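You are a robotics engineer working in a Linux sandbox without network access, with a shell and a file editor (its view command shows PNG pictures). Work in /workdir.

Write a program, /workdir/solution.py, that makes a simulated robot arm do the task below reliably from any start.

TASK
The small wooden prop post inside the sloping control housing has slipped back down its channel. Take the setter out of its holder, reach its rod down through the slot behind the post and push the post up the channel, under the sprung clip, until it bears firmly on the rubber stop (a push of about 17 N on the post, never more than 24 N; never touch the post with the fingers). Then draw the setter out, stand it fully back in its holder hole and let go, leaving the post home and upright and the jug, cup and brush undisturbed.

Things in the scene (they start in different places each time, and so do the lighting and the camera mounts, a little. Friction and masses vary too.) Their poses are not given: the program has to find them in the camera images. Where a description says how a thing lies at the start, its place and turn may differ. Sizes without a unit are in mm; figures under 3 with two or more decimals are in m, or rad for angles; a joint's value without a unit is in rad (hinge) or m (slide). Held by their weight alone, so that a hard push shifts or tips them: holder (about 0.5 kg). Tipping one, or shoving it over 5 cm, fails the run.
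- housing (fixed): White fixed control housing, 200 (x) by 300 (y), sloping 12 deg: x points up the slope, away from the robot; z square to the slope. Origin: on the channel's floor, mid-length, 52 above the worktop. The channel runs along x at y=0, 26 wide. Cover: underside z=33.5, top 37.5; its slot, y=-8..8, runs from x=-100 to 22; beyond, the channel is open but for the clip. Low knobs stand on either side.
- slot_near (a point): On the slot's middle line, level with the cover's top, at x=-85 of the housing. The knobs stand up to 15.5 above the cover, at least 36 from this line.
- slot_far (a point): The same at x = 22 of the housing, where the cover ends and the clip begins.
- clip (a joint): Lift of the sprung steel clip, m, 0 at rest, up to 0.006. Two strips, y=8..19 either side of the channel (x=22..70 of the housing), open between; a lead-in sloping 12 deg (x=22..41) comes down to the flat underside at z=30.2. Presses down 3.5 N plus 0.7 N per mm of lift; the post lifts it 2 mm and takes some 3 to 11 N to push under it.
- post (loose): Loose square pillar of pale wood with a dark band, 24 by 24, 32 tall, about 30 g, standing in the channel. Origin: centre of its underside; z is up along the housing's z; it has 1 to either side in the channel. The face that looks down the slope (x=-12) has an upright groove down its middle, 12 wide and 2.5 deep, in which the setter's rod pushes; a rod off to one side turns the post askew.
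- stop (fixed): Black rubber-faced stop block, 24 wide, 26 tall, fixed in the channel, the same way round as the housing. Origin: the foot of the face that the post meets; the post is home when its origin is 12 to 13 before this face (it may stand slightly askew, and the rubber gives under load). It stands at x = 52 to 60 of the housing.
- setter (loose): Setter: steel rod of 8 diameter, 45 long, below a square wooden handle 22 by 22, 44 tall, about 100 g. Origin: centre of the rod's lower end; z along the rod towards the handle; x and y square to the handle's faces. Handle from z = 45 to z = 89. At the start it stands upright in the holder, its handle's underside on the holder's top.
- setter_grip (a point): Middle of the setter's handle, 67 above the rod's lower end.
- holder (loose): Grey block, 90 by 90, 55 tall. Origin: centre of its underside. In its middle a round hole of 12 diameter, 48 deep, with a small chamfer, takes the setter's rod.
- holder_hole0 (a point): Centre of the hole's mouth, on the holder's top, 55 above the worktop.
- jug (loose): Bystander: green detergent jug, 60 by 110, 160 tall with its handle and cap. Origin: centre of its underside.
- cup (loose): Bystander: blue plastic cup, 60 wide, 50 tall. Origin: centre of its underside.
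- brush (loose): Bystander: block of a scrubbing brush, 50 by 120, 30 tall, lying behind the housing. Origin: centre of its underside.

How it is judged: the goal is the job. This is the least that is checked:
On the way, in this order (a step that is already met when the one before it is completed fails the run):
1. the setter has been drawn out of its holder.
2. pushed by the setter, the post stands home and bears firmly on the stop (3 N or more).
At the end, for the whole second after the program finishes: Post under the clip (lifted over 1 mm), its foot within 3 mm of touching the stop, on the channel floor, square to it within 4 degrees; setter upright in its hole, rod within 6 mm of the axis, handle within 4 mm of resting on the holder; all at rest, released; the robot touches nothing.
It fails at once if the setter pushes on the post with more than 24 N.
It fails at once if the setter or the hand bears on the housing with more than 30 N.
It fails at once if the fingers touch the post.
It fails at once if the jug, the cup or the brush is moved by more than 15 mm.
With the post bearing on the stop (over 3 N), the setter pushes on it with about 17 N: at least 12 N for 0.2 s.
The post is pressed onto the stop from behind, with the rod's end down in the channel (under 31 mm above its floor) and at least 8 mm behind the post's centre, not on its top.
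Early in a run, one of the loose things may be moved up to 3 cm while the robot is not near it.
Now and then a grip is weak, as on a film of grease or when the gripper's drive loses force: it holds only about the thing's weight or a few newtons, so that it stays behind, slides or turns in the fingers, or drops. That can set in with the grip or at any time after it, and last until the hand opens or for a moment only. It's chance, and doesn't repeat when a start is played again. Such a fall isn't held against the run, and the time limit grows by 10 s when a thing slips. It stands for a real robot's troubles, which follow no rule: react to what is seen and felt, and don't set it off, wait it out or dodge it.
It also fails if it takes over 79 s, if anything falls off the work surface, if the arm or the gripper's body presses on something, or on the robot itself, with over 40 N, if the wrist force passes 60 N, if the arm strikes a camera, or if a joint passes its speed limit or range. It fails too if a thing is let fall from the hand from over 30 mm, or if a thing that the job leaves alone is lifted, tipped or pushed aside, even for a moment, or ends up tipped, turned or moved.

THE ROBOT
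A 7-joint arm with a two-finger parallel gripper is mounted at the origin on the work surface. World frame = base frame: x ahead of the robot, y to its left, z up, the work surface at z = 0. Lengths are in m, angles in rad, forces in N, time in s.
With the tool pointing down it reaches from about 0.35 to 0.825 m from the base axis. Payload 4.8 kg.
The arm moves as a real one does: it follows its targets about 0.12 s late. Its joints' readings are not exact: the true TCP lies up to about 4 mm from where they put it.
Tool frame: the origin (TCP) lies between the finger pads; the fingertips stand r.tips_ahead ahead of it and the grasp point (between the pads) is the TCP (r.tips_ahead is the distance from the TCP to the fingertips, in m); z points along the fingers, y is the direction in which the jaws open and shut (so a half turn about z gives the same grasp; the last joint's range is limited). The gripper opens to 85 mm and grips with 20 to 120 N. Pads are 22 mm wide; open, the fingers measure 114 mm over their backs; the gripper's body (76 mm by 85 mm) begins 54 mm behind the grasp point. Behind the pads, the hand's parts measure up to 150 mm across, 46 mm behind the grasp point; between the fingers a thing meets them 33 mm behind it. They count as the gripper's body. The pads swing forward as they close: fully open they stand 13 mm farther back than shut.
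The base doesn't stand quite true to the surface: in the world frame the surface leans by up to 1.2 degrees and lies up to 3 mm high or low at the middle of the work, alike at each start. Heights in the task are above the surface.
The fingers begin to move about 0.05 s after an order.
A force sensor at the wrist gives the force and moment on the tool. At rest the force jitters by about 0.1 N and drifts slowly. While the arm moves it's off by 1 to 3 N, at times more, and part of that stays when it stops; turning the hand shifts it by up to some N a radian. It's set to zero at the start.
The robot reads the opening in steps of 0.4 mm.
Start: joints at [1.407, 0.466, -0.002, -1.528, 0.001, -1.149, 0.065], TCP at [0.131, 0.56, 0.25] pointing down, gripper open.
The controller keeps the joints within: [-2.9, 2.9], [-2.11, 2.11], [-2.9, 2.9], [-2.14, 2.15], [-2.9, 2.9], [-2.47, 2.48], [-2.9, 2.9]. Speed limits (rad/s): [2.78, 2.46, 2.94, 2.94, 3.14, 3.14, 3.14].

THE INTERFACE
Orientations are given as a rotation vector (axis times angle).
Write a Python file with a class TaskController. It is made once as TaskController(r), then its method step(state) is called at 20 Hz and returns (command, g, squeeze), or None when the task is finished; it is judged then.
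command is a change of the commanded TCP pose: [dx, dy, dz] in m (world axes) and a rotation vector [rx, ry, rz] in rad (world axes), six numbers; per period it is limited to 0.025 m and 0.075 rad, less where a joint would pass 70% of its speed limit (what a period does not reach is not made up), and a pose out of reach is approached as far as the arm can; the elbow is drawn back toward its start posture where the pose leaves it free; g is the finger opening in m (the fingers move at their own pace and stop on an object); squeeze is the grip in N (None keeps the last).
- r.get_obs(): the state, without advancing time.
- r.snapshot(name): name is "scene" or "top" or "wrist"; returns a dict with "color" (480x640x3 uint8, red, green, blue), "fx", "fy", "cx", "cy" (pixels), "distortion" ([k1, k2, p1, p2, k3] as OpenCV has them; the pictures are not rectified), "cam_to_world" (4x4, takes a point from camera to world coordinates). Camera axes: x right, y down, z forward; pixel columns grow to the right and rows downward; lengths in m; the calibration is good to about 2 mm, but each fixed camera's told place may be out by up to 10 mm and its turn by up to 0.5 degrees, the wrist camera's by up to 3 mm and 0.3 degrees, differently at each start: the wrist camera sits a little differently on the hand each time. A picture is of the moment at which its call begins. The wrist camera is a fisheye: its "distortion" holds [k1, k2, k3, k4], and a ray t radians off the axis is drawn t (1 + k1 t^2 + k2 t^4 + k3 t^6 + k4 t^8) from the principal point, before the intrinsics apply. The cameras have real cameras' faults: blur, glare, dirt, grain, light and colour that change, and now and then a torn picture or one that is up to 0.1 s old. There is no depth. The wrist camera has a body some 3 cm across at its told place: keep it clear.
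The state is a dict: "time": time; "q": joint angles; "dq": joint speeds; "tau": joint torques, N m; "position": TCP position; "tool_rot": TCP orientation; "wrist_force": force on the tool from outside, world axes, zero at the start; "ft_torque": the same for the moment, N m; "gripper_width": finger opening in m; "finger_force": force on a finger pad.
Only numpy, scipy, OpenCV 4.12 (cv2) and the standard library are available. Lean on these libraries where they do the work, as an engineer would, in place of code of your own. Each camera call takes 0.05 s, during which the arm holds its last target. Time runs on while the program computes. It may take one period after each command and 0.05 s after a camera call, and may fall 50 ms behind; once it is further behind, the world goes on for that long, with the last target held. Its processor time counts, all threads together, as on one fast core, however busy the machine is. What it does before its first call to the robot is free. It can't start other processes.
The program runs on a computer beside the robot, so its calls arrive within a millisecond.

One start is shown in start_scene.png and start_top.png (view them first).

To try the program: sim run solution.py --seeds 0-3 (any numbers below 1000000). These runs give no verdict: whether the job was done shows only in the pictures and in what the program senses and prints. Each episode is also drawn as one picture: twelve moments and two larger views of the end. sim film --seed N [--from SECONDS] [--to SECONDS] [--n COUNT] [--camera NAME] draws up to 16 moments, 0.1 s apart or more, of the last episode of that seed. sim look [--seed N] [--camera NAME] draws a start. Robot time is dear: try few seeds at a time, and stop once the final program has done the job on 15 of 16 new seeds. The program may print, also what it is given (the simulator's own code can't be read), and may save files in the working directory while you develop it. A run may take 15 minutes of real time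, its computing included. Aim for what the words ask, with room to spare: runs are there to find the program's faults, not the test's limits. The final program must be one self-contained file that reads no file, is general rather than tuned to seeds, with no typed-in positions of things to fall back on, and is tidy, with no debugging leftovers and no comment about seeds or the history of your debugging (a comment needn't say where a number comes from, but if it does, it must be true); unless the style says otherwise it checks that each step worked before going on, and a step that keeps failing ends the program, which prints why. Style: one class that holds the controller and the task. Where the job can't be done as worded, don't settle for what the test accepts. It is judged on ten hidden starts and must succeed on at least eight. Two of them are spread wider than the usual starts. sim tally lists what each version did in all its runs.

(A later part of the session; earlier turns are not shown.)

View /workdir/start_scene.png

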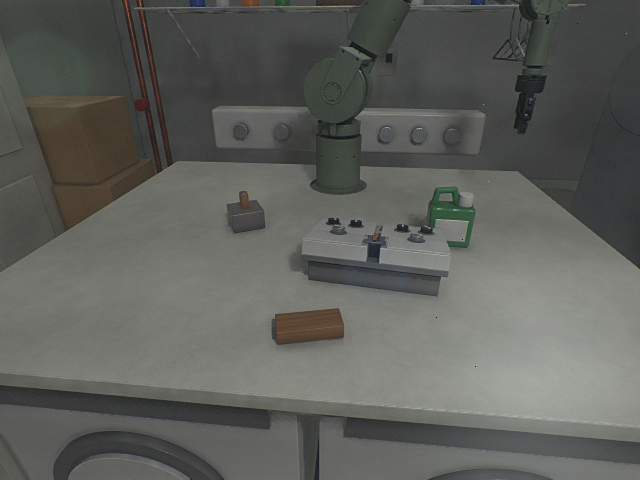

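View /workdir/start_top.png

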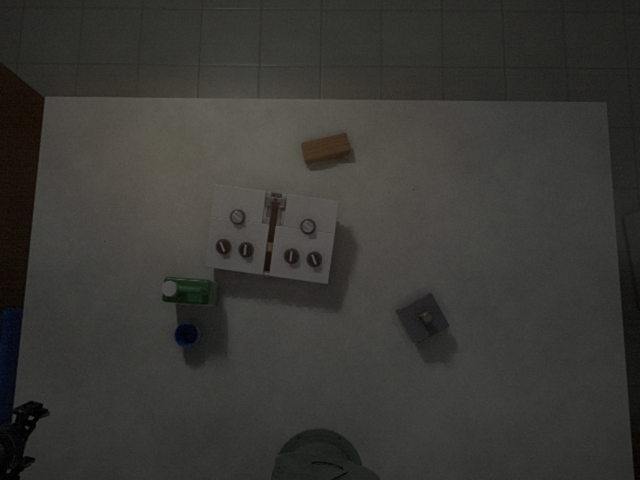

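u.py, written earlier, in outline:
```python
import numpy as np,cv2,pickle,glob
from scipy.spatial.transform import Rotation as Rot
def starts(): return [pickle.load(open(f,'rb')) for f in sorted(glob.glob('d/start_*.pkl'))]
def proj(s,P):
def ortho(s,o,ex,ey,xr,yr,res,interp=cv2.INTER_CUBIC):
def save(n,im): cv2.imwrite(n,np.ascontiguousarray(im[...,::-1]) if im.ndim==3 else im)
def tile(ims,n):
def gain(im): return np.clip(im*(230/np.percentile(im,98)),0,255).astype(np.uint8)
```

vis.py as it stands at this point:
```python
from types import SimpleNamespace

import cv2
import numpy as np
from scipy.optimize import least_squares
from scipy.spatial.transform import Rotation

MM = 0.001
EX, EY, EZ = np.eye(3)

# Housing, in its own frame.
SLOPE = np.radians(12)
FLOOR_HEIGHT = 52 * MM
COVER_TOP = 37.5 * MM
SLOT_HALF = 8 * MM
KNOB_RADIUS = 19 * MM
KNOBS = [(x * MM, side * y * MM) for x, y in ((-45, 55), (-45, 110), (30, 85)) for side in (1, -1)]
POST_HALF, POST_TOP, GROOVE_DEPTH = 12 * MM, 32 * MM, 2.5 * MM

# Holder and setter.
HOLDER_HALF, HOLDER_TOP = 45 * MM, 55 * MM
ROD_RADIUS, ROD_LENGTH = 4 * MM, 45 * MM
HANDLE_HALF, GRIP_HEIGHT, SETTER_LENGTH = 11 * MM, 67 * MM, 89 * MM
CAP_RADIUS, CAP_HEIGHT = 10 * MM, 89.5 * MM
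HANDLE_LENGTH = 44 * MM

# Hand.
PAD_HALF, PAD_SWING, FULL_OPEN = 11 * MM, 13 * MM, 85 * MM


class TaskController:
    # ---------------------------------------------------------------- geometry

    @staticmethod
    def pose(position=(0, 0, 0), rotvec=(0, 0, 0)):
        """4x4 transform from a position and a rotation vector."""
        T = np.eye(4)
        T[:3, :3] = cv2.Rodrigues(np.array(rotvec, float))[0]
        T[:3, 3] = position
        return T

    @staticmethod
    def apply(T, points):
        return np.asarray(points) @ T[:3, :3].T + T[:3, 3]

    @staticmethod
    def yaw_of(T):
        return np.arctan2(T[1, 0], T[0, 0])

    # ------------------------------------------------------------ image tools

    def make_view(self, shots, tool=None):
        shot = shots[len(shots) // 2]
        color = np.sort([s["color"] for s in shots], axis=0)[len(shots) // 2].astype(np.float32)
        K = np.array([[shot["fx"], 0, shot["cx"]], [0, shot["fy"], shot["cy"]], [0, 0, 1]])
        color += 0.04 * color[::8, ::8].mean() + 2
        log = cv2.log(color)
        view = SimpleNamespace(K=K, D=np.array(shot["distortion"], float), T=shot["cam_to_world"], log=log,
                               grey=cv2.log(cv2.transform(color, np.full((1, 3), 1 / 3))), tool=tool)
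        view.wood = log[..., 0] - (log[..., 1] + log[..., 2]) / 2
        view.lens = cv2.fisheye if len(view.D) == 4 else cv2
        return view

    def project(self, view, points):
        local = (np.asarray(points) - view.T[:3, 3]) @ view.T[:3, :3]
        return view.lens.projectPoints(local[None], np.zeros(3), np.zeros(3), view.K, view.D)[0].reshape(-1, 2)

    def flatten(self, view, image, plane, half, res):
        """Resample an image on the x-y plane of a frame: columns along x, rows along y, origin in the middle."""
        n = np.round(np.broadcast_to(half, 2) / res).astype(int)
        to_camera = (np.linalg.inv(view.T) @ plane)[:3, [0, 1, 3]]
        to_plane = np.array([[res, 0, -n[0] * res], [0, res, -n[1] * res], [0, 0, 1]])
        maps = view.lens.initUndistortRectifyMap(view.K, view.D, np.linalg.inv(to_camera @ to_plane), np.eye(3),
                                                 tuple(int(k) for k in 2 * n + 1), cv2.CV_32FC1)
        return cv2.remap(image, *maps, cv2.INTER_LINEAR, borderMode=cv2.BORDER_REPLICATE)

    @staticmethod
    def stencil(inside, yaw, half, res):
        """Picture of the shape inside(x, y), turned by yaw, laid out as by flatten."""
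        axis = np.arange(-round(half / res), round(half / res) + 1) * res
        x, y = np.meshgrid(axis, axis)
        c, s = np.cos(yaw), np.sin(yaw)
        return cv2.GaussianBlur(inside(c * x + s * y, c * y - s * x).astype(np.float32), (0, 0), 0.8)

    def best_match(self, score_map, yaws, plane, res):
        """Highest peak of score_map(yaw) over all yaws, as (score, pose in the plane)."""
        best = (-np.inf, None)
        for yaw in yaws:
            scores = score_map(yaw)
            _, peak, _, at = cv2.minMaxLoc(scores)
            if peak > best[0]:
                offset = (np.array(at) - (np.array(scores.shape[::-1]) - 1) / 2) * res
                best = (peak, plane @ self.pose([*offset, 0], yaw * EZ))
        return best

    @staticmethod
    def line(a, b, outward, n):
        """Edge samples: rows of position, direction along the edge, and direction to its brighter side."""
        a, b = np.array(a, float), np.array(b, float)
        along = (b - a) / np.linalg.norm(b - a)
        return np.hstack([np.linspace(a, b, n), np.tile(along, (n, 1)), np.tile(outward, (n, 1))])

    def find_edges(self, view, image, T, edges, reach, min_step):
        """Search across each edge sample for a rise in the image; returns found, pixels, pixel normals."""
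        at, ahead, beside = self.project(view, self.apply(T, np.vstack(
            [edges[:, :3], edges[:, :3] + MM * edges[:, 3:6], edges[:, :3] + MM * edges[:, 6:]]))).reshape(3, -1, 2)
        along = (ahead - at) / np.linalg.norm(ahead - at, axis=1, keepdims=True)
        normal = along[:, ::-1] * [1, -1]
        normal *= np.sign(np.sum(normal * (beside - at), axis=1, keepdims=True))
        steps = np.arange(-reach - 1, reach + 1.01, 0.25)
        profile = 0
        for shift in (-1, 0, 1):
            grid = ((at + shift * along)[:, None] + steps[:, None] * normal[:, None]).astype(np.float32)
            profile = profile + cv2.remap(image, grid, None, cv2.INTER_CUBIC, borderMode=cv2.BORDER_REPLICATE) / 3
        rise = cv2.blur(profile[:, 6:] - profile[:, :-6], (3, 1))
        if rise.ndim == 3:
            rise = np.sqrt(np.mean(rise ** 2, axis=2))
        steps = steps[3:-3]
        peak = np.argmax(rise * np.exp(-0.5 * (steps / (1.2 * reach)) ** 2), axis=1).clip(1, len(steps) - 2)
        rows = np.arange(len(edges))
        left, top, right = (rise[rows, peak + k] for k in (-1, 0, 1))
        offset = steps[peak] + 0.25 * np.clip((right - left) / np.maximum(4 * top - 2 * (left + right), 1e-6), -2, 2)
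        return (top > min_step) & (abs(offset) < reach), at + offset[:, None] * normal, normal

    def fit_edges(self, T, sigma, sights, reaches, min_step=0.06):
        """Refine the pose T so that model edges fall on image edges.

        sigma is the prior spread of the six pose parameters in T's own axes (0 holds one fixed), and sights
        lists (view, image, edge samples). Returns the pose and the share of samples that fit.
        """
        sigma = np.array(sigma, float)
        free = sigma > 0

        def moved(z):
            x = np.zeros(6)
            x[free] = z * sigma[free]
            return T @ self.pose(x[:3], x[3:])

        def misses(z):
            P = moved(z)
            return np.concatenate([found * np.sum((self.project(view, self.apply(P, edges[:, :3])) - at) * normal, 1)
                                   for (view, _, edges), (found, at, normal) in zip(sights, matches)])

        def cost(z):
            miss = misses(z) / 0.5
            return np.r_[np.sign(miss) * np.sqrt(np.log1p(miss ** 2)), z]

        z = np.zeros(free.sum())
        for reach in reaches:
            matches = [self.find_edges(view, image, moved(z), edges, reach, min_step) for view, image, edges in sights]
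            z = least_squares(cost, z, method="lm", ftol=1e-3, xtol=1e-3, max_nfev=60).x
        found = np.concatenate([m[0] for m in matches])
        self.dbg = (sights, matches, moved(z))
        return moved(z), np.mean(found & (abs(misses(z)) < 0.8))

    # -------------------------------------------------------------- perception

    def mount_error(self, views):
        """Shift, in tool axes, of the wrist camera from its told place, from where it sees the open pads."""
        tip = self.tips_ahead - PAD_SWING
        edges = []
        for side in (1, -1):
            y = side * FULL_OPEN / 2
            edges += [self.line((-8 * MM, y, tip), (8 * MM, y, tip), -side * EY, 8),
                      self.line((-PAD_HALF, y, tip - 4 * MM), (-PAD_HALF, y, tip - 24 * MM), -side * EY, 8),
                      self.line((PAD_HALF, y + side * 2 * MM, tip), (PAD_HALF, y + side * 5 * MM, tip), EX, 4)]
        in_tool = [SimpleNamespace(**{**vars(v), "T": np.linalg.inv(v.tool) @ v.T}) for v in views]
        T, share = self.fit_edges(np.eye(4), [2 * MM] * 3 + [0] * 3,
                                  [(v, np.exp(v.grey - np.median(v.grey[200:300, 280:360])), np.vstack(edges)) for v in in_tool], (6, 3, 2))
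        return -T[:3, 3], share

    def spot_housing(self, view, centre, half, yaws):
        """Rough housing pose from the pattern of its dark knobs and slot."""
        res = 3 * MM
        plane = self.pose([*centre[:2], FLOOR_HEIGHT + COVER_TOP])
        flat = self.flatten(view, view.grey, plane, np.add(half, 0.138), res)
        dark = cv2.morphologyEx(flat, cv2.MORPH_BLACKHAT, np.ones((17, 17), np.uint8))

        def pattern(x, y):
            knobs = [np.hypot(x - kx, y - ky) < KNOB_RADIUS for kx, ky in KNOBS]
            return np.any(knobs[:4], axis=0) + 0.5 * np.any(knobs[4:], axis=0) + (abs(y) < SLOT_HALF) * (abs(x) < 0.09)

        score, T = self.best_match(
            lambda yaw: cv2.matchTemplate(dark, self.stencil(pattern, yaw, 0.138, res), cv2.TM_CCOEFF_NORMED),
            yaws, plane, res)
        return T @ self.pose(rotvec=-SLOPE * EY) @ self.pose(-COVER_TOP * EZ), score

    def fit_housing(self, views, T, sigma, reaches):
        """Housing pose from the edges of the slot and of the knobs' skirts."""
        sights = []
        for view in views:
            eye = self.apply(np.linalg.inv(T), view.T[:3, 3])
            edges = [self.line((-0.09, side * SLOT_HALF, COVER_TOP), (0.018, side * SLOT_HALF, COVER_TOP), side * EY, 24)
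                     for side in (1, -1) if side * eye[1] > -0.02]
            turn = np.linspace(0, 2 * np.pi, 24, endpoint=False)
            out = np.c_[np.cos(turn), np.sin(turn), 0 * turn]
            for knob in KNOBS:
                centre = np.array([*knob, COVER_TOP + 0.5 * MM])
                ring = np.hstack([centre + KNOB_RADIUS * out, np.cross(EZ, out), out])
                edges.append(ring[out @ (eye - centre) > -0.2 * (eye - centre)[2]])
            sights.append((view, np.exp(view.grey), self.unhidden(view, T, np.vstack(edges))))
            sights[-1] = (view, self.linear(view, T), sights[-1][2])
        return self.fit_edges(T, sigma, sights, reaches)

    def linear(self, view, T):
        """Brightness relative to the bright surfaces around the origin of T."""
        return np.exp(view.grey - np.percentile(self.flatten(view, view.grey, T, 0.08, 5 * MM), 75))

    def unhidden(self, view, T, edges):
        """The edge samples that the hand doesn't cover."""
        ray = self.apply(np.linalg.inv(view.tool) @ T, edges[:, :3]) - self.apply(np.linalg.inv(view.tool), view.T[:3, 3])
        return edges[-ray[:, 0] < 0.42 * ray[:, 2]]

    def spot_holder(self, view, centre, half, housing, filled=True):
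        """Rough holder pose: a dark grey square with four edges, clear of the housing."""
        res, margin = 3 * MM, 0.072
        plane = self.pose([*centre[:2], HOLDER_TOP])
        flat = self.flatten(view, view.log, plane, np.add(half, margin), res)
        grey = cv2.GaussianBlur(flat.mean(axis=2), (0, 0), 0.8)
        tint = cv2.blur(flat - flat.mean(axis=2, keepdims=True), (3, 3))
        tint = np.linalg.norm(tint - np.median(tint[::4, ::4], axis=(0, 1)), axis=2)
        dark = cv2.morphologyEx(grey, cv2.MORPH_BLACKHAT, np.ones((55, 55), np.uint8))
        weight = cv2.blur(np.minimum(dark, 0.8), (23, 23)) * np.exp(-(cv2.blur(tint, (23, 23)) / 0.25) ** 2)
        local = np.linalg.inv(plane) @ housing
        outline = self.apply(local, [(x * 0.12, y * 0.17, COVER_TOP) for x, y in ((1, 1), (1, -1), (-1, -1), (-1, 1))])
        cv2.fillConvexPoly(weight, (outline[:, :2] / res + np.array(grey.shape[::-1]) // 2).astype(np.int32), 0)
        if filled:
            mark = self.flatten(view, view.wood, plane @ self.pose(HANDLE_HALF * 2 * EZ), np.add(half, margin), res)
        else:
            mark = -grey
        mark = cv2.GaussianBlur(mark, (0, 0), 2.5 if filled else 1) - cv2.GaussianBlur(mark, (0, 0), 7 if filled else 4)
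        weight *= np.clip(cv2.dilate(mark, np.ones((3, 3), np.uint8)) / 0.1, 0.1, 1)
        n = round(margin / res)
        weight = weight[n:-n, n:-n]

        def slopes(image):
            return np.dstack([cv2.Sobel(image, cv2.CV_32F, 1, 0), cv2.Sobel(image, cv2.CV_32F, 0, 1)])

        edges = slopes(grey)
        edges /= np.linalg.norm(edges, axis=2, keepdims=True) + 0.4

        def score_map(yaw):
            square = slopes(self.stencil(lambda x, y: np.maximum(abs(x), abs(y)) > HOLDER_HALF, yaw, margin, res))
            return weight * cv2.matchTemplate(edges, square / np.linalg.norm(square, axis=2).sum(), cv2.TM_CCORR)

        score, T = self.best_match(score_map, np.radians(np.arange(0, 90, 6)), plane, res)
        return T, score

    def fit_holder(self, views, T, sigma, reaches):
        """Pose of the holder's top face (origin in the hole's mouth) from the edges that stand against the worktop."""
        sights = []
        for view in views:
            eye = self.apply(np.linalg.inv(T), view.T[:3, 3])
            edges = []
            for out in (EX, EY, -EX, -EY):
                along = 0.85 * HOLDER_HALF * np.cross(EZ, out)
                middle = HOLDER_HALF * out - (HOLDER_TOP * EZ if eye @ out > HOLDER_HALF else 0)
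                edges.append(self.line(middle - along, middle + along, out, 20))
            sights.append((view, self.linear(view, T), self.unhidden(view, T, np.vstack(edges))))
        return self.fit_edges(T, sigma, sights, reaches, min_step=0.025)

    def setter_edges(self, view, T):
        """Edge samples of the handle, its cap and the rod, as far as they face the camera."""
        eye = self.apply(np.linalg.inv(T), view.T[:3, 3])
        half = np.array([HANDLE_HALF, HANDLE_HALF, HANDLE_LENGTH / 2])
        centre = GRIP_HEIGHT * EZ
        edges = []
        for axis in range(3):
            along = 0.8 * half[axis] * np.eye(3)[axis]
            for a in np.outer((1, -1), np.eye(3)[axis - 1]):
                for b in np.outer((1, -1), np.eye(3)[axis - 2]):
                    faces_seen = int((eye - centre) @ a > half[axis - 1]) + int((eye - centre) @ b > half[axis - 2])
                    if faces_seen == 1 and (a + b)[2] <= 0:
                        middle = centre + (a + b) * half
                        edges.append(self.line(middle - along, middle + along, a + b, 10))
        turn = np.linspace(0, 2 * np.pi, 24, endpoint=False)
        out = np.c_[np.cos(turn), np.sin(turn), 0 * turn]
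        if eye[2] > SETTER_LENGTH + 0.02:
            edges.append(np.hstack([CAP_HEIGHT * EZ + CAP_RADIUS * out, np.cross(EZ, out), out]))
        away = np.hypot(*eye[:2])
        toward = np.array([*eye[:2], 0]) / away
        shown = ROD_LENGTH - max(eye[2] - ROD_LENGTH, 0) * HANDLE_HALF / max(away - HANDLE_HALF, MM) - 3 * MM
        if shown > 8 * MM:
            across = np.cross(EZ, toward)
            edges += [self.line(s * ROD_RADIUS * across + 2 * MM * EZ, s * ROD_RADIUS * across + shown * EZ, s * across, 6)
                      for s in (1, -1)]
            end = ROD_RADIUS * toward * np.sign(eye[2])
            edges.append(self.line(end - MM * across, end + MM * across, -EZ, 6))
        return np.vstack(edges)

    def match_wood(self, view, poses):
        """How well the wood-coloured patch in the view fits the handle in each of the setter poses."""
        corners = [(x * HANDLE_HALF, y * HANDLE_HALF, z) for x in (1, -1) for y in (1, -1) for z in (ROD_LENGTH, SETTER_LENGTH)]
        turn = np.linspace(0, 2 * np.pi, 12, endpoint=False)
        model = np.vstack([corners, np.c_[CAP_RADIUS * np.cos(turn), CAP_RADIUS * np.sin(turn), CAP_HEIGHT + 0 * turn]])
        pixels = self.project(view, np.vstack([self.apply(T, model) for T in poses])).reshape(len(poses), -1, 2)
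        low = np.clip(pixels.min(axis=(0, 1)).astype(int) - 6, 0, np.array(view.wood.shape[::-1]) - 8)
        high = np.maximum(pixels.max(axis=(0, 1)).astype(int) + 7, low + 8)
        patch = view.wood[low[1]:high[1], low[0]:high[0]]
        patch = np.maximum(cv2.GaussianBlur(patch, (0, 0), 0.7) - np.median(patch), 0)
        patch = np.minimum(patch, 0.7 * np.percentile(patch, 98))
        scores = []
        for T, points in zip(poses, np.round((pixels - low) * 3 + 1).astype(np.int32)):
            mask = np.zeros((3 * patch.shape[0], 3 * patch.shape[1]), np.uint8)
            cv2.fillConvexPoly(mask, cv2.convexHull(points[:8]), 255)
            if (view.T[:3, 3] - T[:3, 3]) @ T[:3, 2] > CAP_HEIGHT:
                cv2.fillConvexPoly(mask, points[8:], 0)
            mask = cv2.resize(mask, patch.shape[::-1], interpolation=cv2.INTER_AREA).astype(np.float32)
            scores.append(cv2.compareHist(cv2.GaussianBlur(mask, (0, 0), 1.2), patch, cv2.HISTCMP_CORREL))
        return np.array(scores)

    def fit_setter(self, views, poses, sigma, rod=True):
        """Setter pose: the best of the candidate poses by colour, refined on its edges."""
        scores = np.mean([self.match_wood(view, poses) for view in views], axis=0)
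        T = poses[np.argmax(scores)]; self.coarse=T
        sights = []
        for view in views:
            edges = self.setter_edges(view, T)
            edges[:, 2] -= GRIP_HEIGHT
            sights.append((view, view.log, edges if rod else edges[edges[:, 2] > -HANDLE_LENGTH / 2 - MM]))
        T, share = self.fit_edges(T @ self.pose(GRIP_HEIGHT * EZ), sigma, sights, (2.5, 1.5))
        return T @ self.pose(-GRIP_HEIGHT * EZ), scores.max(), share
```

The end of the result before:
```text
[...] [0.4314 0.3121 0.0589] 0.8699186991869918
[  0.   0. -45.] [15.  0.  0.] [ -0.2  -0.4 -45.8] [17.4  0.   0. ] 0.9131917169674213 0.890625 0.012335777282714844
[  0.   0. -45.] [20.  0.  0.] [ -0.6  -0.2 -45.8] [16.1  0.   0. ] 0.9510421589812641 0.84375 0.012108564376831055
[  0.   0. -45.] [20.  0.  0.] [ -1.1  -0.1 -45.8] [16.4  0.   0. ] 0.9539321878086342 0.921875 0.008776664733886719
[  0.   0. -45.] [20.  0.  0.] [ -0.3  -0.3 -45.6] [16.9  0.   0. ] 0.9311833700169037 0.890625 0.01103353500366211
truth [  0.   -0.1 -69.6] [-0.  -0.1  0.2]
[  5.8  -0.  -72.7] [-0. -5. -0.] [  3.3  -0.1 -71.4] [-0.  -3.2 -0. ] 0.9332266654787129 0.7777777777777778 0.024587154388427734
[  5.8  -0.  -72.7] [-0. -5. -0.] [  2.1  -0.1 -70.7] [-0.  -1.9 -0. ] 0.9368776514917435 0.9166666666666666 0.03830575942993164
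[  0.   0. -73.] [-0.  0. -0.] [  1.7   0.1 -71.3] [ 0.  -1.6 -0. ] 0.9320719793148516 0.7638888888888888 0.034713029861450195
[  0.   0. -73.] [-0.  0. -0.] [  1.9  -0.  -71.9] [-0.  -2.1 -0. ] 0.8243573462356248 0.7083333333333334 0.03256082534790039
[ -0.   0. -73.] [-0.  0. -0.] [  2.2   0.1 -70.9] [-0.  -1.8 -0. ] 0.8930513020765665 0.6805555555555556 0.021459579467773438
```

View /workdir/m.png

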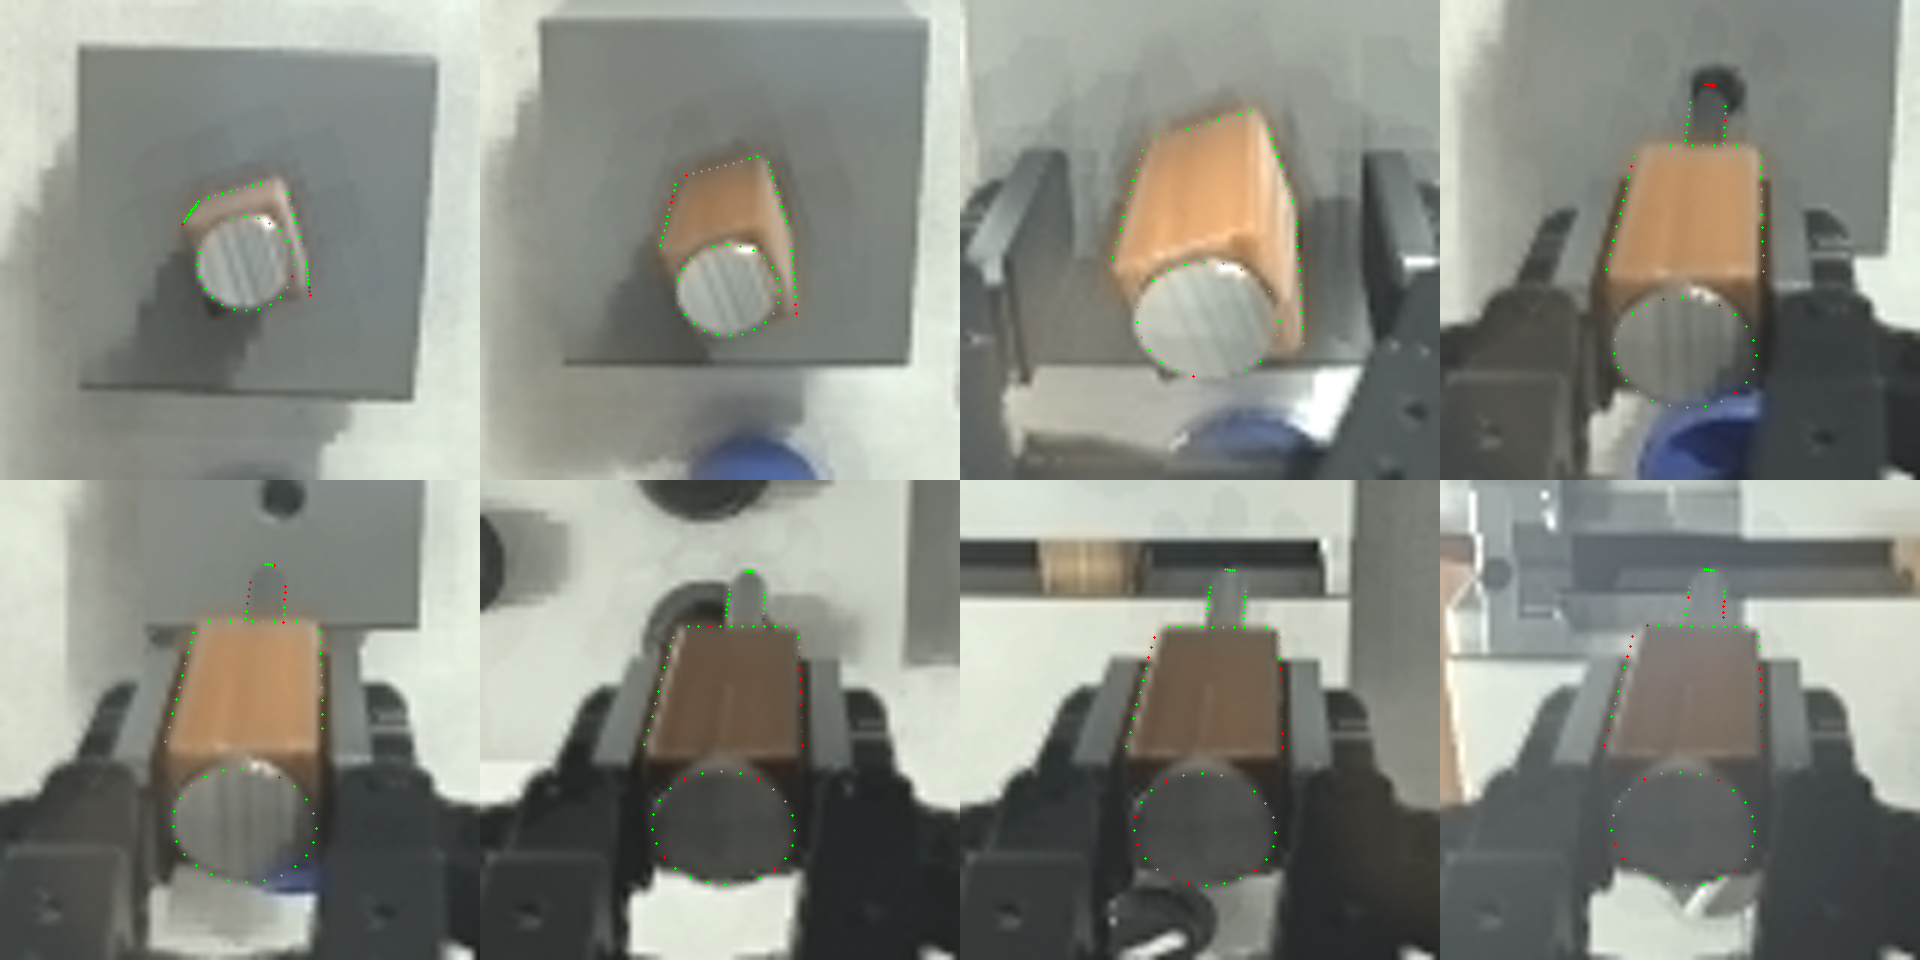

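```bash
cd /workdir; cat > solution.py <<'E'
"""Push the prop post home with the setter, then stand the setter back in its holder.

The top camera finds the housing and the holder roughly. The wrist camera then fits their known edges, and those
of the setter, so that tool and target are measured with the same camera. Contacts are made under force feedback.
The task is written as generators that yield once per control period.
"""
from types import SimpleNamespace

import cv2
import numpy as np
from scipy.optimize import least_squares
from scipy.spatial.transform import Rotation

MM = 0.001
DT = 0.05
EX, EY, EZ = np.eye(3)

# Housing, in its own frame.
SLOPE = np.radians(12)
FLOOR_HEIGHT = 52 * MM
COVER_TOP = 37.5 * MM
SLOT_HALF = 8 * MM
SLOT_NEAR = -85 * MM
STOP_NEAREST, STOP_FARTHEST = 52 * MM, 60 * MM
KNOB_RADIUS = 19 * MM
KNOBS = [(x * MM, side * y * MM) for x, y in ((-45, 55), (-45, 110), (30, 85)) for side in (1, -1)]
POST_HALF, POST_TOP, GROOVE_DEPTH = 12 * MM, 32 * MM, 2.5 * MM

# Holder and setter.
HOLDER_HALF, HOLDER_TOP = 45 * MM, 55 * MM
ROD_RADIUS, ROD_LENGTH = 4 * MM, 45 * MM
HANDLE_HALF, HANDLE_LENGTH = 11 * MM, 44 * MM
GRIP_HEIGHT, SETTER_LENGTH = 67 * MM, 89 * MM
CAP_RADIUS, CAP_HEIGHT = 10 * MM, 89.5 * MM

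# Hand.
PAD_HALF, PAD_SWING, FULL_OPEN = 11 * MM, 13 * MM, 85 * MM
PAD_FIT_BIAS = np.array([0, 0, 2.7 * MM])
HALF_OPEN = 45 * MM
SQUEEZE = 100

# The push.
PUSH_FORCE = 17
PUSH_HEIGHT = 14 * MM
ROD_LEAD = np.radians(3)
ROD_BEHIND_POST = POST_HALF - GROOVE_DEPTH + ROD_RADIUS

MAX_FAILURES = 6


class TaskController:
    def __init__(self, r):
        cv2.setNumThreads(1)
        self.r = r
        self.tips_ahead = r.tips_ahead
        self.state = r.get_obs()
        self.told_mount = np.linalg.inv(self.tool()) @ r.snapshot("wrist")["cam_to_world"]
        self.mount_shift = np.zeros(3)
        self.goal = self.sent = self.tool()
        self.opening, self.squeeze = FULL_OPEN, SQUEEZE
        self.tare = np.zeros(3)
        self.flip = self.pose(rotvec=np.pi * EX)
        self.housing = self.holder = None
        self.held = None  # the setter's pose in the tool frame, while it is in the hand
        self.post_home = False
        self.task = self.job()

    def step(self, state):
        self.state = state
        if next(self.task, True):
            return None
        shift = self.goal[:3, 3] - self.sent[:3, 3]
        turn = self.turn_between(self.sent, self.goal)
        share = 1 / max(1, np.linalg.norm(shift) / 0.024, np.linalg.norm(turn) / 0.073)
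        self.sent = self.displaced(self.sent, share * shift, share * turn)
        return share * np.r_[shift, turn], self.opening, self.squeeze

    # -------------------------------------------------------------------- task

    def job(self):
        surveyed = False
        for _ in range(MAX_FAILURES):
            try:
                if not surveyed:
                    yield from self.survey()
                    surveyed = True
                yield from self.work()
                self.say("done: the post is home and the setter stands in its holder")
                return
            except RuntimeError as trouble:
                self.say(f"trouble: {trouble}")
                yield from self.get_clear()
        self.say(f"giving up after {MAX_FAILURES} failed steps")

    def work(self):
        """Carry the job on from whatever state it is in. A grip that gave trouble is renewed at the holder."""
        while True:
            if self.held is not None:
                yield from self.stow_setter()
            setter = yield from self.inspect_holder()
            if setter is None:
                yield from self.rescue_setter()
            elif self.post_home:
                return
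            else:
                yield from self.draw_setter(setter)
                yield from self.push_post()

    def survey(self):
        """Find the housing and the holder from above, calibrate the wrist camera and measure the housing."""
        top, pads = self.look("top"), self.look()
        self.housing, score = self.spot_housing(top, (0.6, 0), (0.22, 0.28), np.radians(np.arange(-42, 43, 3)))
        self.require(score > 0.45, "the top camera doesn't show the housing")
        self.holder, _ = self.spot_holder(top, (0.48, 0), (0.32, 0.6), filled=True)
        self.mount_shift = self.fit_mount([pads])
        yield
        self.goal = self.sent = self.tool()
        yield from self.move(self.housing @ self.pose((-0.02, 0.07, 0.16), -np.pi / 2 * EZ) @ self.flip)
        yield from self.settle()
        self.overview = self.look()
        rough, _ = self.spot_housing(self.overview, self.housing[:3, 3], 0.04,
                                     self.yaw_of(self.housing) + np.radians([-4, -2, 0, 2, 4]))
        self.housing, share = self.fit_housing([self.overview], rough, [5 * MM, 5 * MM, 8 * MM, 0.012, 0.012, 0.03], (6, 3, 2))
        self.note("housing", self.housing, share, self.mount_shift*1e3, self.find_post(self.overview))
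        self.require(share > 0.6, "the wrist camera can't make out the housing")

    def facing(self, T):
        """T turned about its z by quarter turns, to the grasp that is nearest the hand's turn at the housing."""
        wanted = np.arctan2(T[1, 3], T[0, 3]) - np.pi / 2
        return T @ self.pose(rotvec=np.round((wanted - self.yaw_of(T)) / (np.pi / 2)) * np.pi / 2 * EZ)

    def inspect_holder(self):
        """Measure the holder with an empty hand; returns the setter's pose if it stands fully in the hole."""
        self.opening = FULL_OPEN
        yield from self.travel(self.facing(self.holder) @ self.pose((-0.055, 0, 0.105)) @ self.flip)
        yield from self.settle()
        view = self.look()
        fits = [self.fit_holder([view], self.spot_holder(view, self.holder[:3, 3], 0.06, filled)[0],
                                [5 * MM, 5 * MM, 8 * MM, 0.008, 0.008, 0.06], (6, 3, 2)) for filled in (True, False)]
        holder, share = max(fits, key=lambda fit: fit[1])
        self.note("holder", holder, share)
        self.require(share > 0.55, "the wrist camera can't make out the holder")
        self.holder, self.holder_view = holder, view
        setter, colour, share = self.fit_standing_setter([view])
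        self.note("standing", np.linalg.inv(holder)@setter, colour, share)
        return setter if colour > 0.65 else None

    def draw_setter(self, setter):
        """Grip the handle and draw the rod out of the hole."""
        grasp = self.pose((GRIP_HEIGHT + 2 * MM) * EZ) @ self.flip
        yield from self.move(self.facing(setter) @ self.pose(0.05 * EZ) @ grasp)
        yield from self.settle()
        views = [self.holder_view, self.look()]
        self.holder, share = self.fit_holder(views, self.holder, [3 * MM, 3 * MM, 5 * MM, 0.008, 0.008, 0.03], (3, 2))
        again, colour, sh = self.fit_standing_setter(views)
        self.note("holder2", self.holder, share)
        self.note("standing2", np.linalg.inv(self.holder)@again, colour, sh)
        self.require(share > 0.5 and colour > 0.65, "the holder is no longer where it was seen")
        setter = again @ self.pose(rotvec=np.round((self.yaw_of(self.goal) - self.yaw_of(again)) / (np.pi / 2)) * np.pi / 2 * EZ)
        self.opening = HALF_OPEN
        yield from self.zero_force()
        yield from self.move(setter @ grasp, speed=0.08, limit=12)
        yield from self.grip(setter)
        yield from self.move(self.displaced(self.goal, 0.065 * self.holder[:3, 2]), speed=0.07, limit=25)
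        yield from self.settle(0.2)
        self.note("held0", self.flip@self.held)
        self.check_grip(self.look(), tolerance=6 * MM)

    def grip(self, setter):
        """Close on the handle, gently at first because the pads swing forward as they close."""
        self.opening = 32 * MM
        yield from self.settle(0.3)
        self.opening, self.squeeze = 0, 20
        yield from self.wait(0.4)
        self.squeeze = SQUEEZE
        yield from self.wait(0.3)
        self.require(abs(self.state["gripper_width"] - 2 * HANDLE_HALF) < 3 * MM, "the fingers didn't close on the handle")
        self.held = np.linalg.inv(self.tool()) @ setter

    def check_grip(self, view, tolerance=4 * MM):
        """Measure how the setter lies in the hand; fails if the rod's end has moved by more than the tolerance."""
        held, colour, share = self.fit_held_setter(view)
        self.note("held", self.flip@held, colour, share, self.state["finger_force"], self.state["gripper_width"])
        if colour < 0.55:
            self.held = None
            raise RuntimeError("the setter is not in the hand")
        moved = np.linalg.norm(held[:3, 3] - self.held[:3, 3])
        self.held = held
        self.require(moved < tolerance, f"the setter has slipped {moved / MM:.0f} mm in the fingers")

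    def at_slot(self, x, y, z):
        """Tool pose that puts the rod's end at a point of the housing, leading the handle a little.

        The jaws face along the channel, so the pads take the push squarely and not by friction.
        """
        rod = self.housing @ self.pose((x, y, z), -ROD_LEAD * EY) @ self.pose(rotvec=-np.pi / 2 * EZ)
        return rod @ np.linalg.inv(self.held)

    def rod_in(self, frame):
        return self.apply(np.linalg.inv(frame) @ self.tool(), self.held[:3, 3])

    def push_post(self):
        """Reach through the slot behind the post, push it onto the stop, draw out and look at the result."""
        hover = COVER_TOP + 0.035
        entry = self.entry_point(self.find_post(self.overview))
        yield from self.travel(self.at_slot(entry, 0, hover))
        yield from self.settle()
        view = self.look()
        self.check_grip(view)
        old=self.housing
        self.housing, share = self.fit_housing([view], self.housing, [2 * MM, 2 * MM, 2 * MM, 0.002, 0.002, 0.003], (3, 2))
        self.note("housing2", np.linalg.inv(old)@self.housing, share, self.find_post(view))
        self.require(share > 0.5, "the wrist camera can't make out the housing")
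        entry = self.entry_point(self.find_post(view))
        yield from self.move(self.at_slot(entry, 0, COVER_TOP + 6 * MM), speed=0.08)
        yield from self.settle(0.1, MM)
        yield from self.zero_force()
        yield from self.move(self.at_slot(entry, 0, PUSH_HEIGHT), speed=0.04, limit=6)
        yield from self.settle(0.1, MM)
        side = yield from self.feel_slot(entry)
        end = yield from self.press_post(entry, side)
        yield from self.move(self.at_slot(end - 6 * MM, side, PUSH_HEIGHT), speed=0.03)
        yield from self.wait(0.15)
        self.note("residual", self.housing[:3,:3].T@self.force())
        self.post_home = True
        yield from self.move(self.at_slot(end - 8 * MM, side, hover), speed=0.08, limit=12)
        yield from self.settle(0.2)
        self.overview = self.look()
        post = self.find_post(self.overview)
        self.note("post", post*1e3, (end+ROD_BEHIND_POST)*1e3)
        self.post_home = STOP_NEAREST - 3 * MM < post + POST_HALF < STOP_FARTHEST + 3 * MM
        self.check_grip(self.overview, tolerance=np.inf)
        self.require(self.post_home, "the post isn't at the stop")

    @staticmethod
    def entry_point(post):
        return np.clip(post - POST_HALF - ROD_RADIUS - 9 * MM, SLOT_NEAR - 3 * MM, 0)

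    def feel_slot(self, x):
        """Touch both sides of the slot with the rod; returns where its middle is."""
        yield from self.zero_force()
        y, walls = 0, []
        for side in (1, -1):
            while self.force() @ self.housing[:3, 1] * side > -2:
                y += side * DT * (0.004 if side*y>0.001 else 0.01)
                self.require(abs(y) < 9 * MM, "the rod doesn't meet the slot's side")
                self.goal = self.at_slot(x, y, PUSH_HEIGHT)
                yield from self.tick()
            walls.append(self.rod_in(self.housing)[1])
            y = walls[-1]
        self.note("walls", np.array(walls)*1e3, np.mean(walls)*1e3)
        yield from self.move(self.at_slot(x, np.mean(walls), PUSH_HEIGHT), speed=0.02)
        yield from self.settle(0.1, MM)
        return np.mean(walls)

    def press_post(self, x, y):
        """Advance up the channel, ever slower, until the push has stood near PUSH_FORCE; returns where."""
        first_stop, last_stop = np.array([STOP_NEAREST, STOP_FARTHEST]) - POST_HALF - ROD_BEHIND_POST
        yield from self.zero_force()
        firm, speed, deadline = 0, 0, self.state["time"] + 20
        while firm < 0.6:
            push, sideways, _ = -self.force() @ self.housing[:3, :3]
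            rod = self.rod_in(self.housing)
            self.require(rod[0] < last_stop + 7 * MM, "the rod has passed the stop's place without meeting it")
            self.require(self.state["time"] < deadline, "the push doesn't come to an end")
            limit = np.interp(x, [first_stop - 0.03, first_stop - 0.02, first_stop - 0.008, first_stop - 0.004], [0.035, 0.015, 0.012, 0.004])
            gain = 0.0003 if x > first_stop - 0.004 else 0.001
            speed = min(speed + 0.004, limit, gain * (PUSH_FORCE - push))
            x += DT * speed
            y -= DT * 0.0005 * (sideways - np.clip(sideways, -1.5, 1.5))
            firm = firm + DT if push > PUSH_FORCE - 2 else 0
            self.goal = self.at_slot(x, y, PUSH_HEIGHT)
            yield from self.tick()
        self.note("pressed", rod*1e3, push, x*1e3, y*1e3)
        self.require(rod[0] > first_stop - 4 * MM, "the post is stuck short of the stop")
        return rod[0]

    def stow_setter(self):
        """Stand the held setter in the holder's hole and let go."""
        turn = self.facing(self.holder)

        def at_hole(point):
            return self.pose(self.apply(self.holder, point), Rotation.from_matrix(turn[:3, :3]).as_rotvec()) @ np.linalg.inv(self.held)

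        yield from self.travel(at_hole(0.025 * EZ))
        yield from self.settle()
        view = self.look()
        self.check_grip(view, tolerance=np.inf)
        old=self.holder
        self.holder, share = self.fit_holder([view], self.holder, [3 * MM, 3 * MM, 0, 0, 0, 0.03], (5, 3, 2))
        self.note("holder3", np.linalg.inv(old)@self.holder, share)
        point = 4 * MM * EZ
        yield from self.move(at_hole(point), speed=0.06)
        yield from self.settle(0.1, 0.7 * MM)
        yield from self.zero_force()
        while True:
            force = self.force() @ self.holder[:3, :3]
            depth = -self.rod_in(self.holder)[2]
            if force[2] > 4:
                break
            self.require(depth < ROD_LENGTH + 8 * MM, "the setter doesn't come to rest on the holder")
            point[2] -= DT * np.interp(-point[2], [0.004, 0.01, 0.033, 0.04], [0.01, 0.035, 0.035, 0.006])
            point[:2] += DT * 0.002 * (force[:2] - np.clip(force[:2], -1, 1))
            self.goal = at_hole(point)
            yield from self.tick()
        self.note("seated", self.rod_in(self.holder)*1e3, force)
        self.require(depth > ROD_LENGTH - 5 * MM, "the rod is blocked on its way into the hole")
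        self.goal = at_hole(np.r_[point[:2], -depth + 0.5 * MM])
        yield from self.wait(0.15)
        self.held, self.opening = None, HALF_OPEN
        yield from self.wait(0.4)
        yield from self.move(self.goal @ self.pose(-0.055 * EZ), speed=0.15)

    def rescue_setter(self):
        raise RuntimeError("setter lost")
        yield

    def get_clear(self):
        """After a failed step: stop pressing and rise."""
        held, self.held = self.held, None
        self.goal = self.tool()
        if held is None:
            self.opening = HALF_OPEN
        yield from self.wait(0.3)
        yield from self.move(self.goal @ self.pose(-0.05 * EZ), speed=0.08)
        self.held = held

    @staticmethod
    def require(condition, trouble):
        if not condition:
            raise RuntimeError(trouble)

    def say(self, text):
        print(f"{self.state['time']:5.1f} s  {text}")

    def note(self, *a):
        pass

    # ------------------------------------------------------------------ motion

    def tool(self):
        return self.pose(self.state["position"], self.state["tool_rot"])

    def force(self):
        return self.state["wrist_force"] - self.tare

    def tick(self):
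        """Let one period pass, watching the grip."""
        yield
        if self.held is not None:
            width = self.state["gripper_width"]
            if width < 2 * HANDLE_HALF - 5 * MM:
                self.held = None
                raise RuntimeError("the handle has slipped out of the fingers")

    def wait(self, seconds):
        for _ in range(round(seconds / DT)):
            yield from self.tick()

    def zero_force(self):
        readings = []
        for _ in range(4):
            readings.append(self.state["wrist_force"])
            yield from self.tick()
        self.tare = np.mean(readings, axis=0)

    def move(self, target, speed=0.42, limit=np.inf):
        """Straight move with a smooth start and end; fails if the wrist force passes the limit."""
        start = self.goal
        shift, turn = target[:3, 3] - start[:3, 3], self.turn_between(start, target)
        length = np.linalg.norm(shift)
        seconds = max(1.5 * length / speed, 1.5 * np.linalg.norm(turn) / 1.4, np.sqrt(6 * length / 1.2), 0.2)
        for u in np.linspace(0, 1, int(np.ceil(seconds / DT)) + 1)[1:]:
            share = u * u * (3 - 2 * u)
            self.goal = self.displaced(start, share * shift, share * turn)
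            yield from self.tick()
            self.require(np.linalg.norm(self.force()) < limit, "the hand has met something in its way")

    def travel(self, target):
        """Go to the target, first rising over the housing if the way is long."""
        if np.linalg.norm(target[:2, 3] - self.goal[:2, 3]) > 0.12:
            height = 0.205 if self.held is not None else 0.2
            if self.goal[2, 3] < height - 0.01:
                yield from self.move(self.displaced(self.goal, (height - self.goal[2, 3]) * EZ))
            if target[2, 3] < height - 0.01:
                yield from self.move(self.displaced(target, (height - target[2, 3]) * EZ))
        yield from self.move(target)

    def settle(self, seconds=0.3, tolerance=2.5 * MM):
        """Wait until the arm stands nearly still at its goal."""
        yield from self.wait(seconds)
        for _ in range(20):
            before = self.state["position"]
            yield from self.tick()
            now = self.state["position"]
            if np.linalg.norm(now - before) < 0.4 * MM and np.linalg.norm(now - self.goal[:3, 3]) < tolerance:
                return

    # ---------------------------------------------------------------- geometry

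    @staticmethod
    def pose(position=(0, 0, 0), rotvec=(0, 0, 0)):
        """4x4 transform from a position and a rotation vector."""
        T = np.eye(4)
        T[:3, :3] = cv2.Rodrigues(np.array(rotvec, float))[0]
        T[:3, 3] = position
        return T

    def displaced(self, T, shift, turn=(0, 0, 0)):
        """T shifted, and turned about its own origin, in world axes."""
        moved = self.pose(rotvec=turn) @ T
        moved[:3, 3] = T[:3, 3] + shift
        return moved

    @staticmethod
    def turn_between(A, B):
        return Rotation.from_matrix(B[:3, :3] @ A[:3, :3].T).as_rotvec()

E
python3 - <<'E'
v=open('/workdir/vis.py').read()
v=v[v.index("    @staticmethod\n    def apply"):]
v=v.replace("def spot_holder(self, view, centre, half, housing, filled=True):","def spot_holder(self, view, centre, half, filled):").replace("np.linalg.inv(plane) @ housing","np.linalg.inv(plane) @ self.housing")
v=v.replace("def mount_error","def fit_mount").replace("return -T[:3, 3], share","return -T[:3, 3] - PAD_FIT_BIAS")
v=v.replace("    def make_view(",'''    def look(self, camera="wrist"):
        """The median of three pictures, which removes a torn one and some grain."""
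        view = self.make_view([self.r.snapshot(camera) for _ in range(3)])
        if camera == "wrist":
            view.tool = view.T @ np.linalg.inv(self.told_mount)
            view.T = view.tool @ self.pose(self.mount_shift) @ self.told_mount
        return view

    def make_view(''')
v+='''
    def fit_standing_setter(self, views):
        poses = [self.holder @ self.pose(-ROD_LENGTH * EZ, yaw * EZ) for yaw in np.radians(np.arange(-45, 45, 5))]
        return self.fit_setter(views, poses, [MM, MM, 0, 0, 0, 0.1], rod=False)

    def fit_held_setter(self, view):
        """The setter's pose in the tool frame. Between the pads it can only slide and turn in their plane."""
        poses = [view.tool @ self.flip @ self.pose(-slide * EZ, turn * EY) @ self.pose(-GRIP_HEIGHT * EZ)
                 for slide in np.arange(-10, 33, 3) * MM for turn in np.radians(np.arange(-30, 31, 5))]
        T, colour, share = self.fit_setter([view], poses, [2 * MM, 0.5 * MM, 3 * MM, 0.005, 0.1, 0])
        return np.linalg.inv(view.tool) @ T, colour, share

    def find_post(self, view):
        """The post's place along the channel: the bright, wood-coloured stretch seen through the slot."""
        res = 0.5 * MM
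        eye = self.apply(np.linalg.inv(self.housing), view.T[:3, 3])
        middle = -eye[1] * (COVER_TOP - POST_TOP) / (eye[2] - COVER_TOP)
        strip = np.exp(self.flatten(view, view.log, self.housing @ self.pose((0, middle, POST_TOP)), (0.09, 3 * MM), res))
        profile = np.mean(strip[..., 0] - 0.8 * strip[..., 2], axis=0)
        n = round(POST_HALF / res)
        response = np.convolve(profile, np.r_[-np.ones(n // 2), np.ones(2 * n + 1), -np.ones(n // 2)], "same")
        return np.argmax(response) * res - 0.09
'''
open('/workdir/solution.py','a').write(v)
E
cat > devtail.py <<'E'

import pickle as _pk, time as _tm
np.set_printoptions(precision=2,suppress=True,linewidth=200)
_Base=TaskController
class TaskController(_Base):
    def __init__(s,r):
        s.log=[]; s.sn=[]; s.fn=f'/workdir/d/run_{_tm.time_ns()%10**13//10**5}.pkl'; print(s.fn)
        super().__init__(r)
    def note(s,*a):
        o=[]
        for x in a:
            if isinstance(x,np.ndarray) and x.shape==(4,4): o+= [(x[:3,3]*1e3).round(1),Rotation.from_matrix(x[:3,:3]).as_euler('ZYX',degrees=True).round(1)]
            elif isinstance(x,float): o.append(round(float(x),4))
            else: o.append(x)
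        print(f"{s.state['time']:5.1f}",*o)
    def make_view(s,shots,*a):
        s._shots=shots; return super().make_view(shots,*a)
    def look(s,camera='wrist'):
        v=super().look(camera); s.sn.append(dict(shots=s._shots,T=v.T,tool=v.tool,t=s.state['time'],H=s.housing,K=s.holder,held=s.held,cam=camera)); return v
    def step(s,st):
        try: out=super().step(st)
        except Exception:
            _pk.dump((s.log,s.sn),open(s.fn,'wb')); raise
        s.log.append(dict(st,goal=s.goal,H=s.housing,K=s.holder,held=s.held,tare=s.tare,g=s.opening))
        if out is None or len(s.log)%200==0 and 0: _pk.dump((s.log,s.sn),open(s.fn,'wb'))
        else:
            if len(s.log)%20==0 and abs(st['wrist_force']).max()>12: _pk.dump((s.log,[]),open(s.fn,'wb'))
        return out
E
cat > dev.sh <<'E'
cat solution.py devtail.py $2 > dev.py; sim run dev.py --seeds $1
E
cat > pl.py <<'E'
from u import *
import sys,os
f=sys.argv[1] if sys.argv[1]!='-' else max(glob.glob('d/run_*'),key=os.path.getmtime)
l,sn=pickle.load(open(f,'rb'))
if len(sys.argv)>2: l=[x for x in l if float(sys.argv[2])<=x['time']<=float(sys.argv[3])]
g=lambda k:np.array([s[k] for s in l]); H=l[-1]['H'][:3,:3]
plot('m.png',g('time'),[('err mm (housing axes)',np.clip((g('position')-g('goal')[:,:3,3])@H*1e3,-5,5)),('F housing axes',(g('wrist_force')-g('tare'))@H),('pos',(g('position')-l[-1]['H'][:3,3])@H*1e3),('ff',g('finger_force')),('w',np.clip(g('gripper_width')*1e3,18,28))],W=1900)
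E
sh dev.sh 2; python3 pl.py -
```

View /workdir/m.png

```text
seed 2: ran (36.78 s, 0.18 s of it while the program computed)
  peaks (forces smoothed over 0.04 s; joint_speed as a share of its limit): {'wrist_N': 54.73, 'joint_speed': 0.32}
  printed:
    /workdir/d/run_55719683.pkl
      4.7 housing [642.7 -30.2  56.6] [-11.6 -11.8  -0.4] 0.993 [ 1.45 -1.26 -0.47] -0.0315
      7.3 holder [431.6 312.5  59.3] [15.6  0.1  0. ] 0.9625
      7.3 standing [  1.    0.5 -45. ] [24.5  0.   0. ] 0.8565 0.8889
      8.4 holder2 [431.7 312.5  59.5] [15.7  0.2 -0.4] 0.9758
      8.4 standing2 [  0.5   0.4 -45. ] [17.5  0.   0. ] 0.9066 0.7685
     10.8 s  trouble: the hand has met something in its way
     13.4 held [  0.8  -0.5 -69.7] [ 0.  -1.2 -0.2] 0.9417 0.7083 98.1217 0.0209
     13.4 holder3 [-1.7  8.3  0. ] [-0.  0.  0.] 1.0
     16.2 seated [ 0.97  0.53 -0.91] [-1.57 -0.06 30.18]
     16.2 s  trouble: the rod is blocked on its way into the hole
     18.5 held [ -0.3  -0.4 -69.1] [ 0.  -0.1 -0.1] 0.9408 0.8194 98.1611 0.0209
     18.5 holder3 [ 0.  -0.6  0. ] [-0.  0. -0.] 1.0
     21.2 seated [ 0.55  0.85 -0.36] [-2.72  2.42 30.17]
     21.2 s  trouble: the rod is blocked on its way into the hole
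     23.2 held [ -0.3  -0.5 -69.1] [ 0.  -0.1 -0.1] 0.9409 0.8056 98.0039 0.0209
     23.2 holder3 [ 0. -1.  0.] [0.1 0.  0. ] 1.0
     25.6 seated [ 0.65  0.89 -0.32] [-0.22 -0.68 22.86]
     25.6 s  trouble: the rod is blocked on its way into the hole
     27.6 held [ -0.3  -0.5 -69.1] [ 0.  -0.1 -0.1] 0.941 0.7917 97.9844 0.0209
     27.6 holder3 [-0.   0.7  0. ] [ 0.  0. -0.] 1.0
     29.9 seated [ 0.64  0.56 -0.38] [-1.93  0.17 28.62]
     29.9 s  trouble: the rod is blocked on its way into the hole
     31.9 held [ -0.3  -0.5 -69.1] [ 0.  -0.1 -0.1] 0.9412 0.8056 97.9891 0.0209
     31.9 holder3 [ 0.  -0.6  0. ] [-0.1  0.  -0. ] 1.0
     34.2 seated [ 0.64  0.42 -0.42] [-0.84  0.   25.31]
     34.2 s  trouble: the rod is blocked on its way into the hole
     35.5 s  giving up after 6 failed steps
seed 2 drawn, picture: /workdir/pics/film_15_2.png
1 run
```

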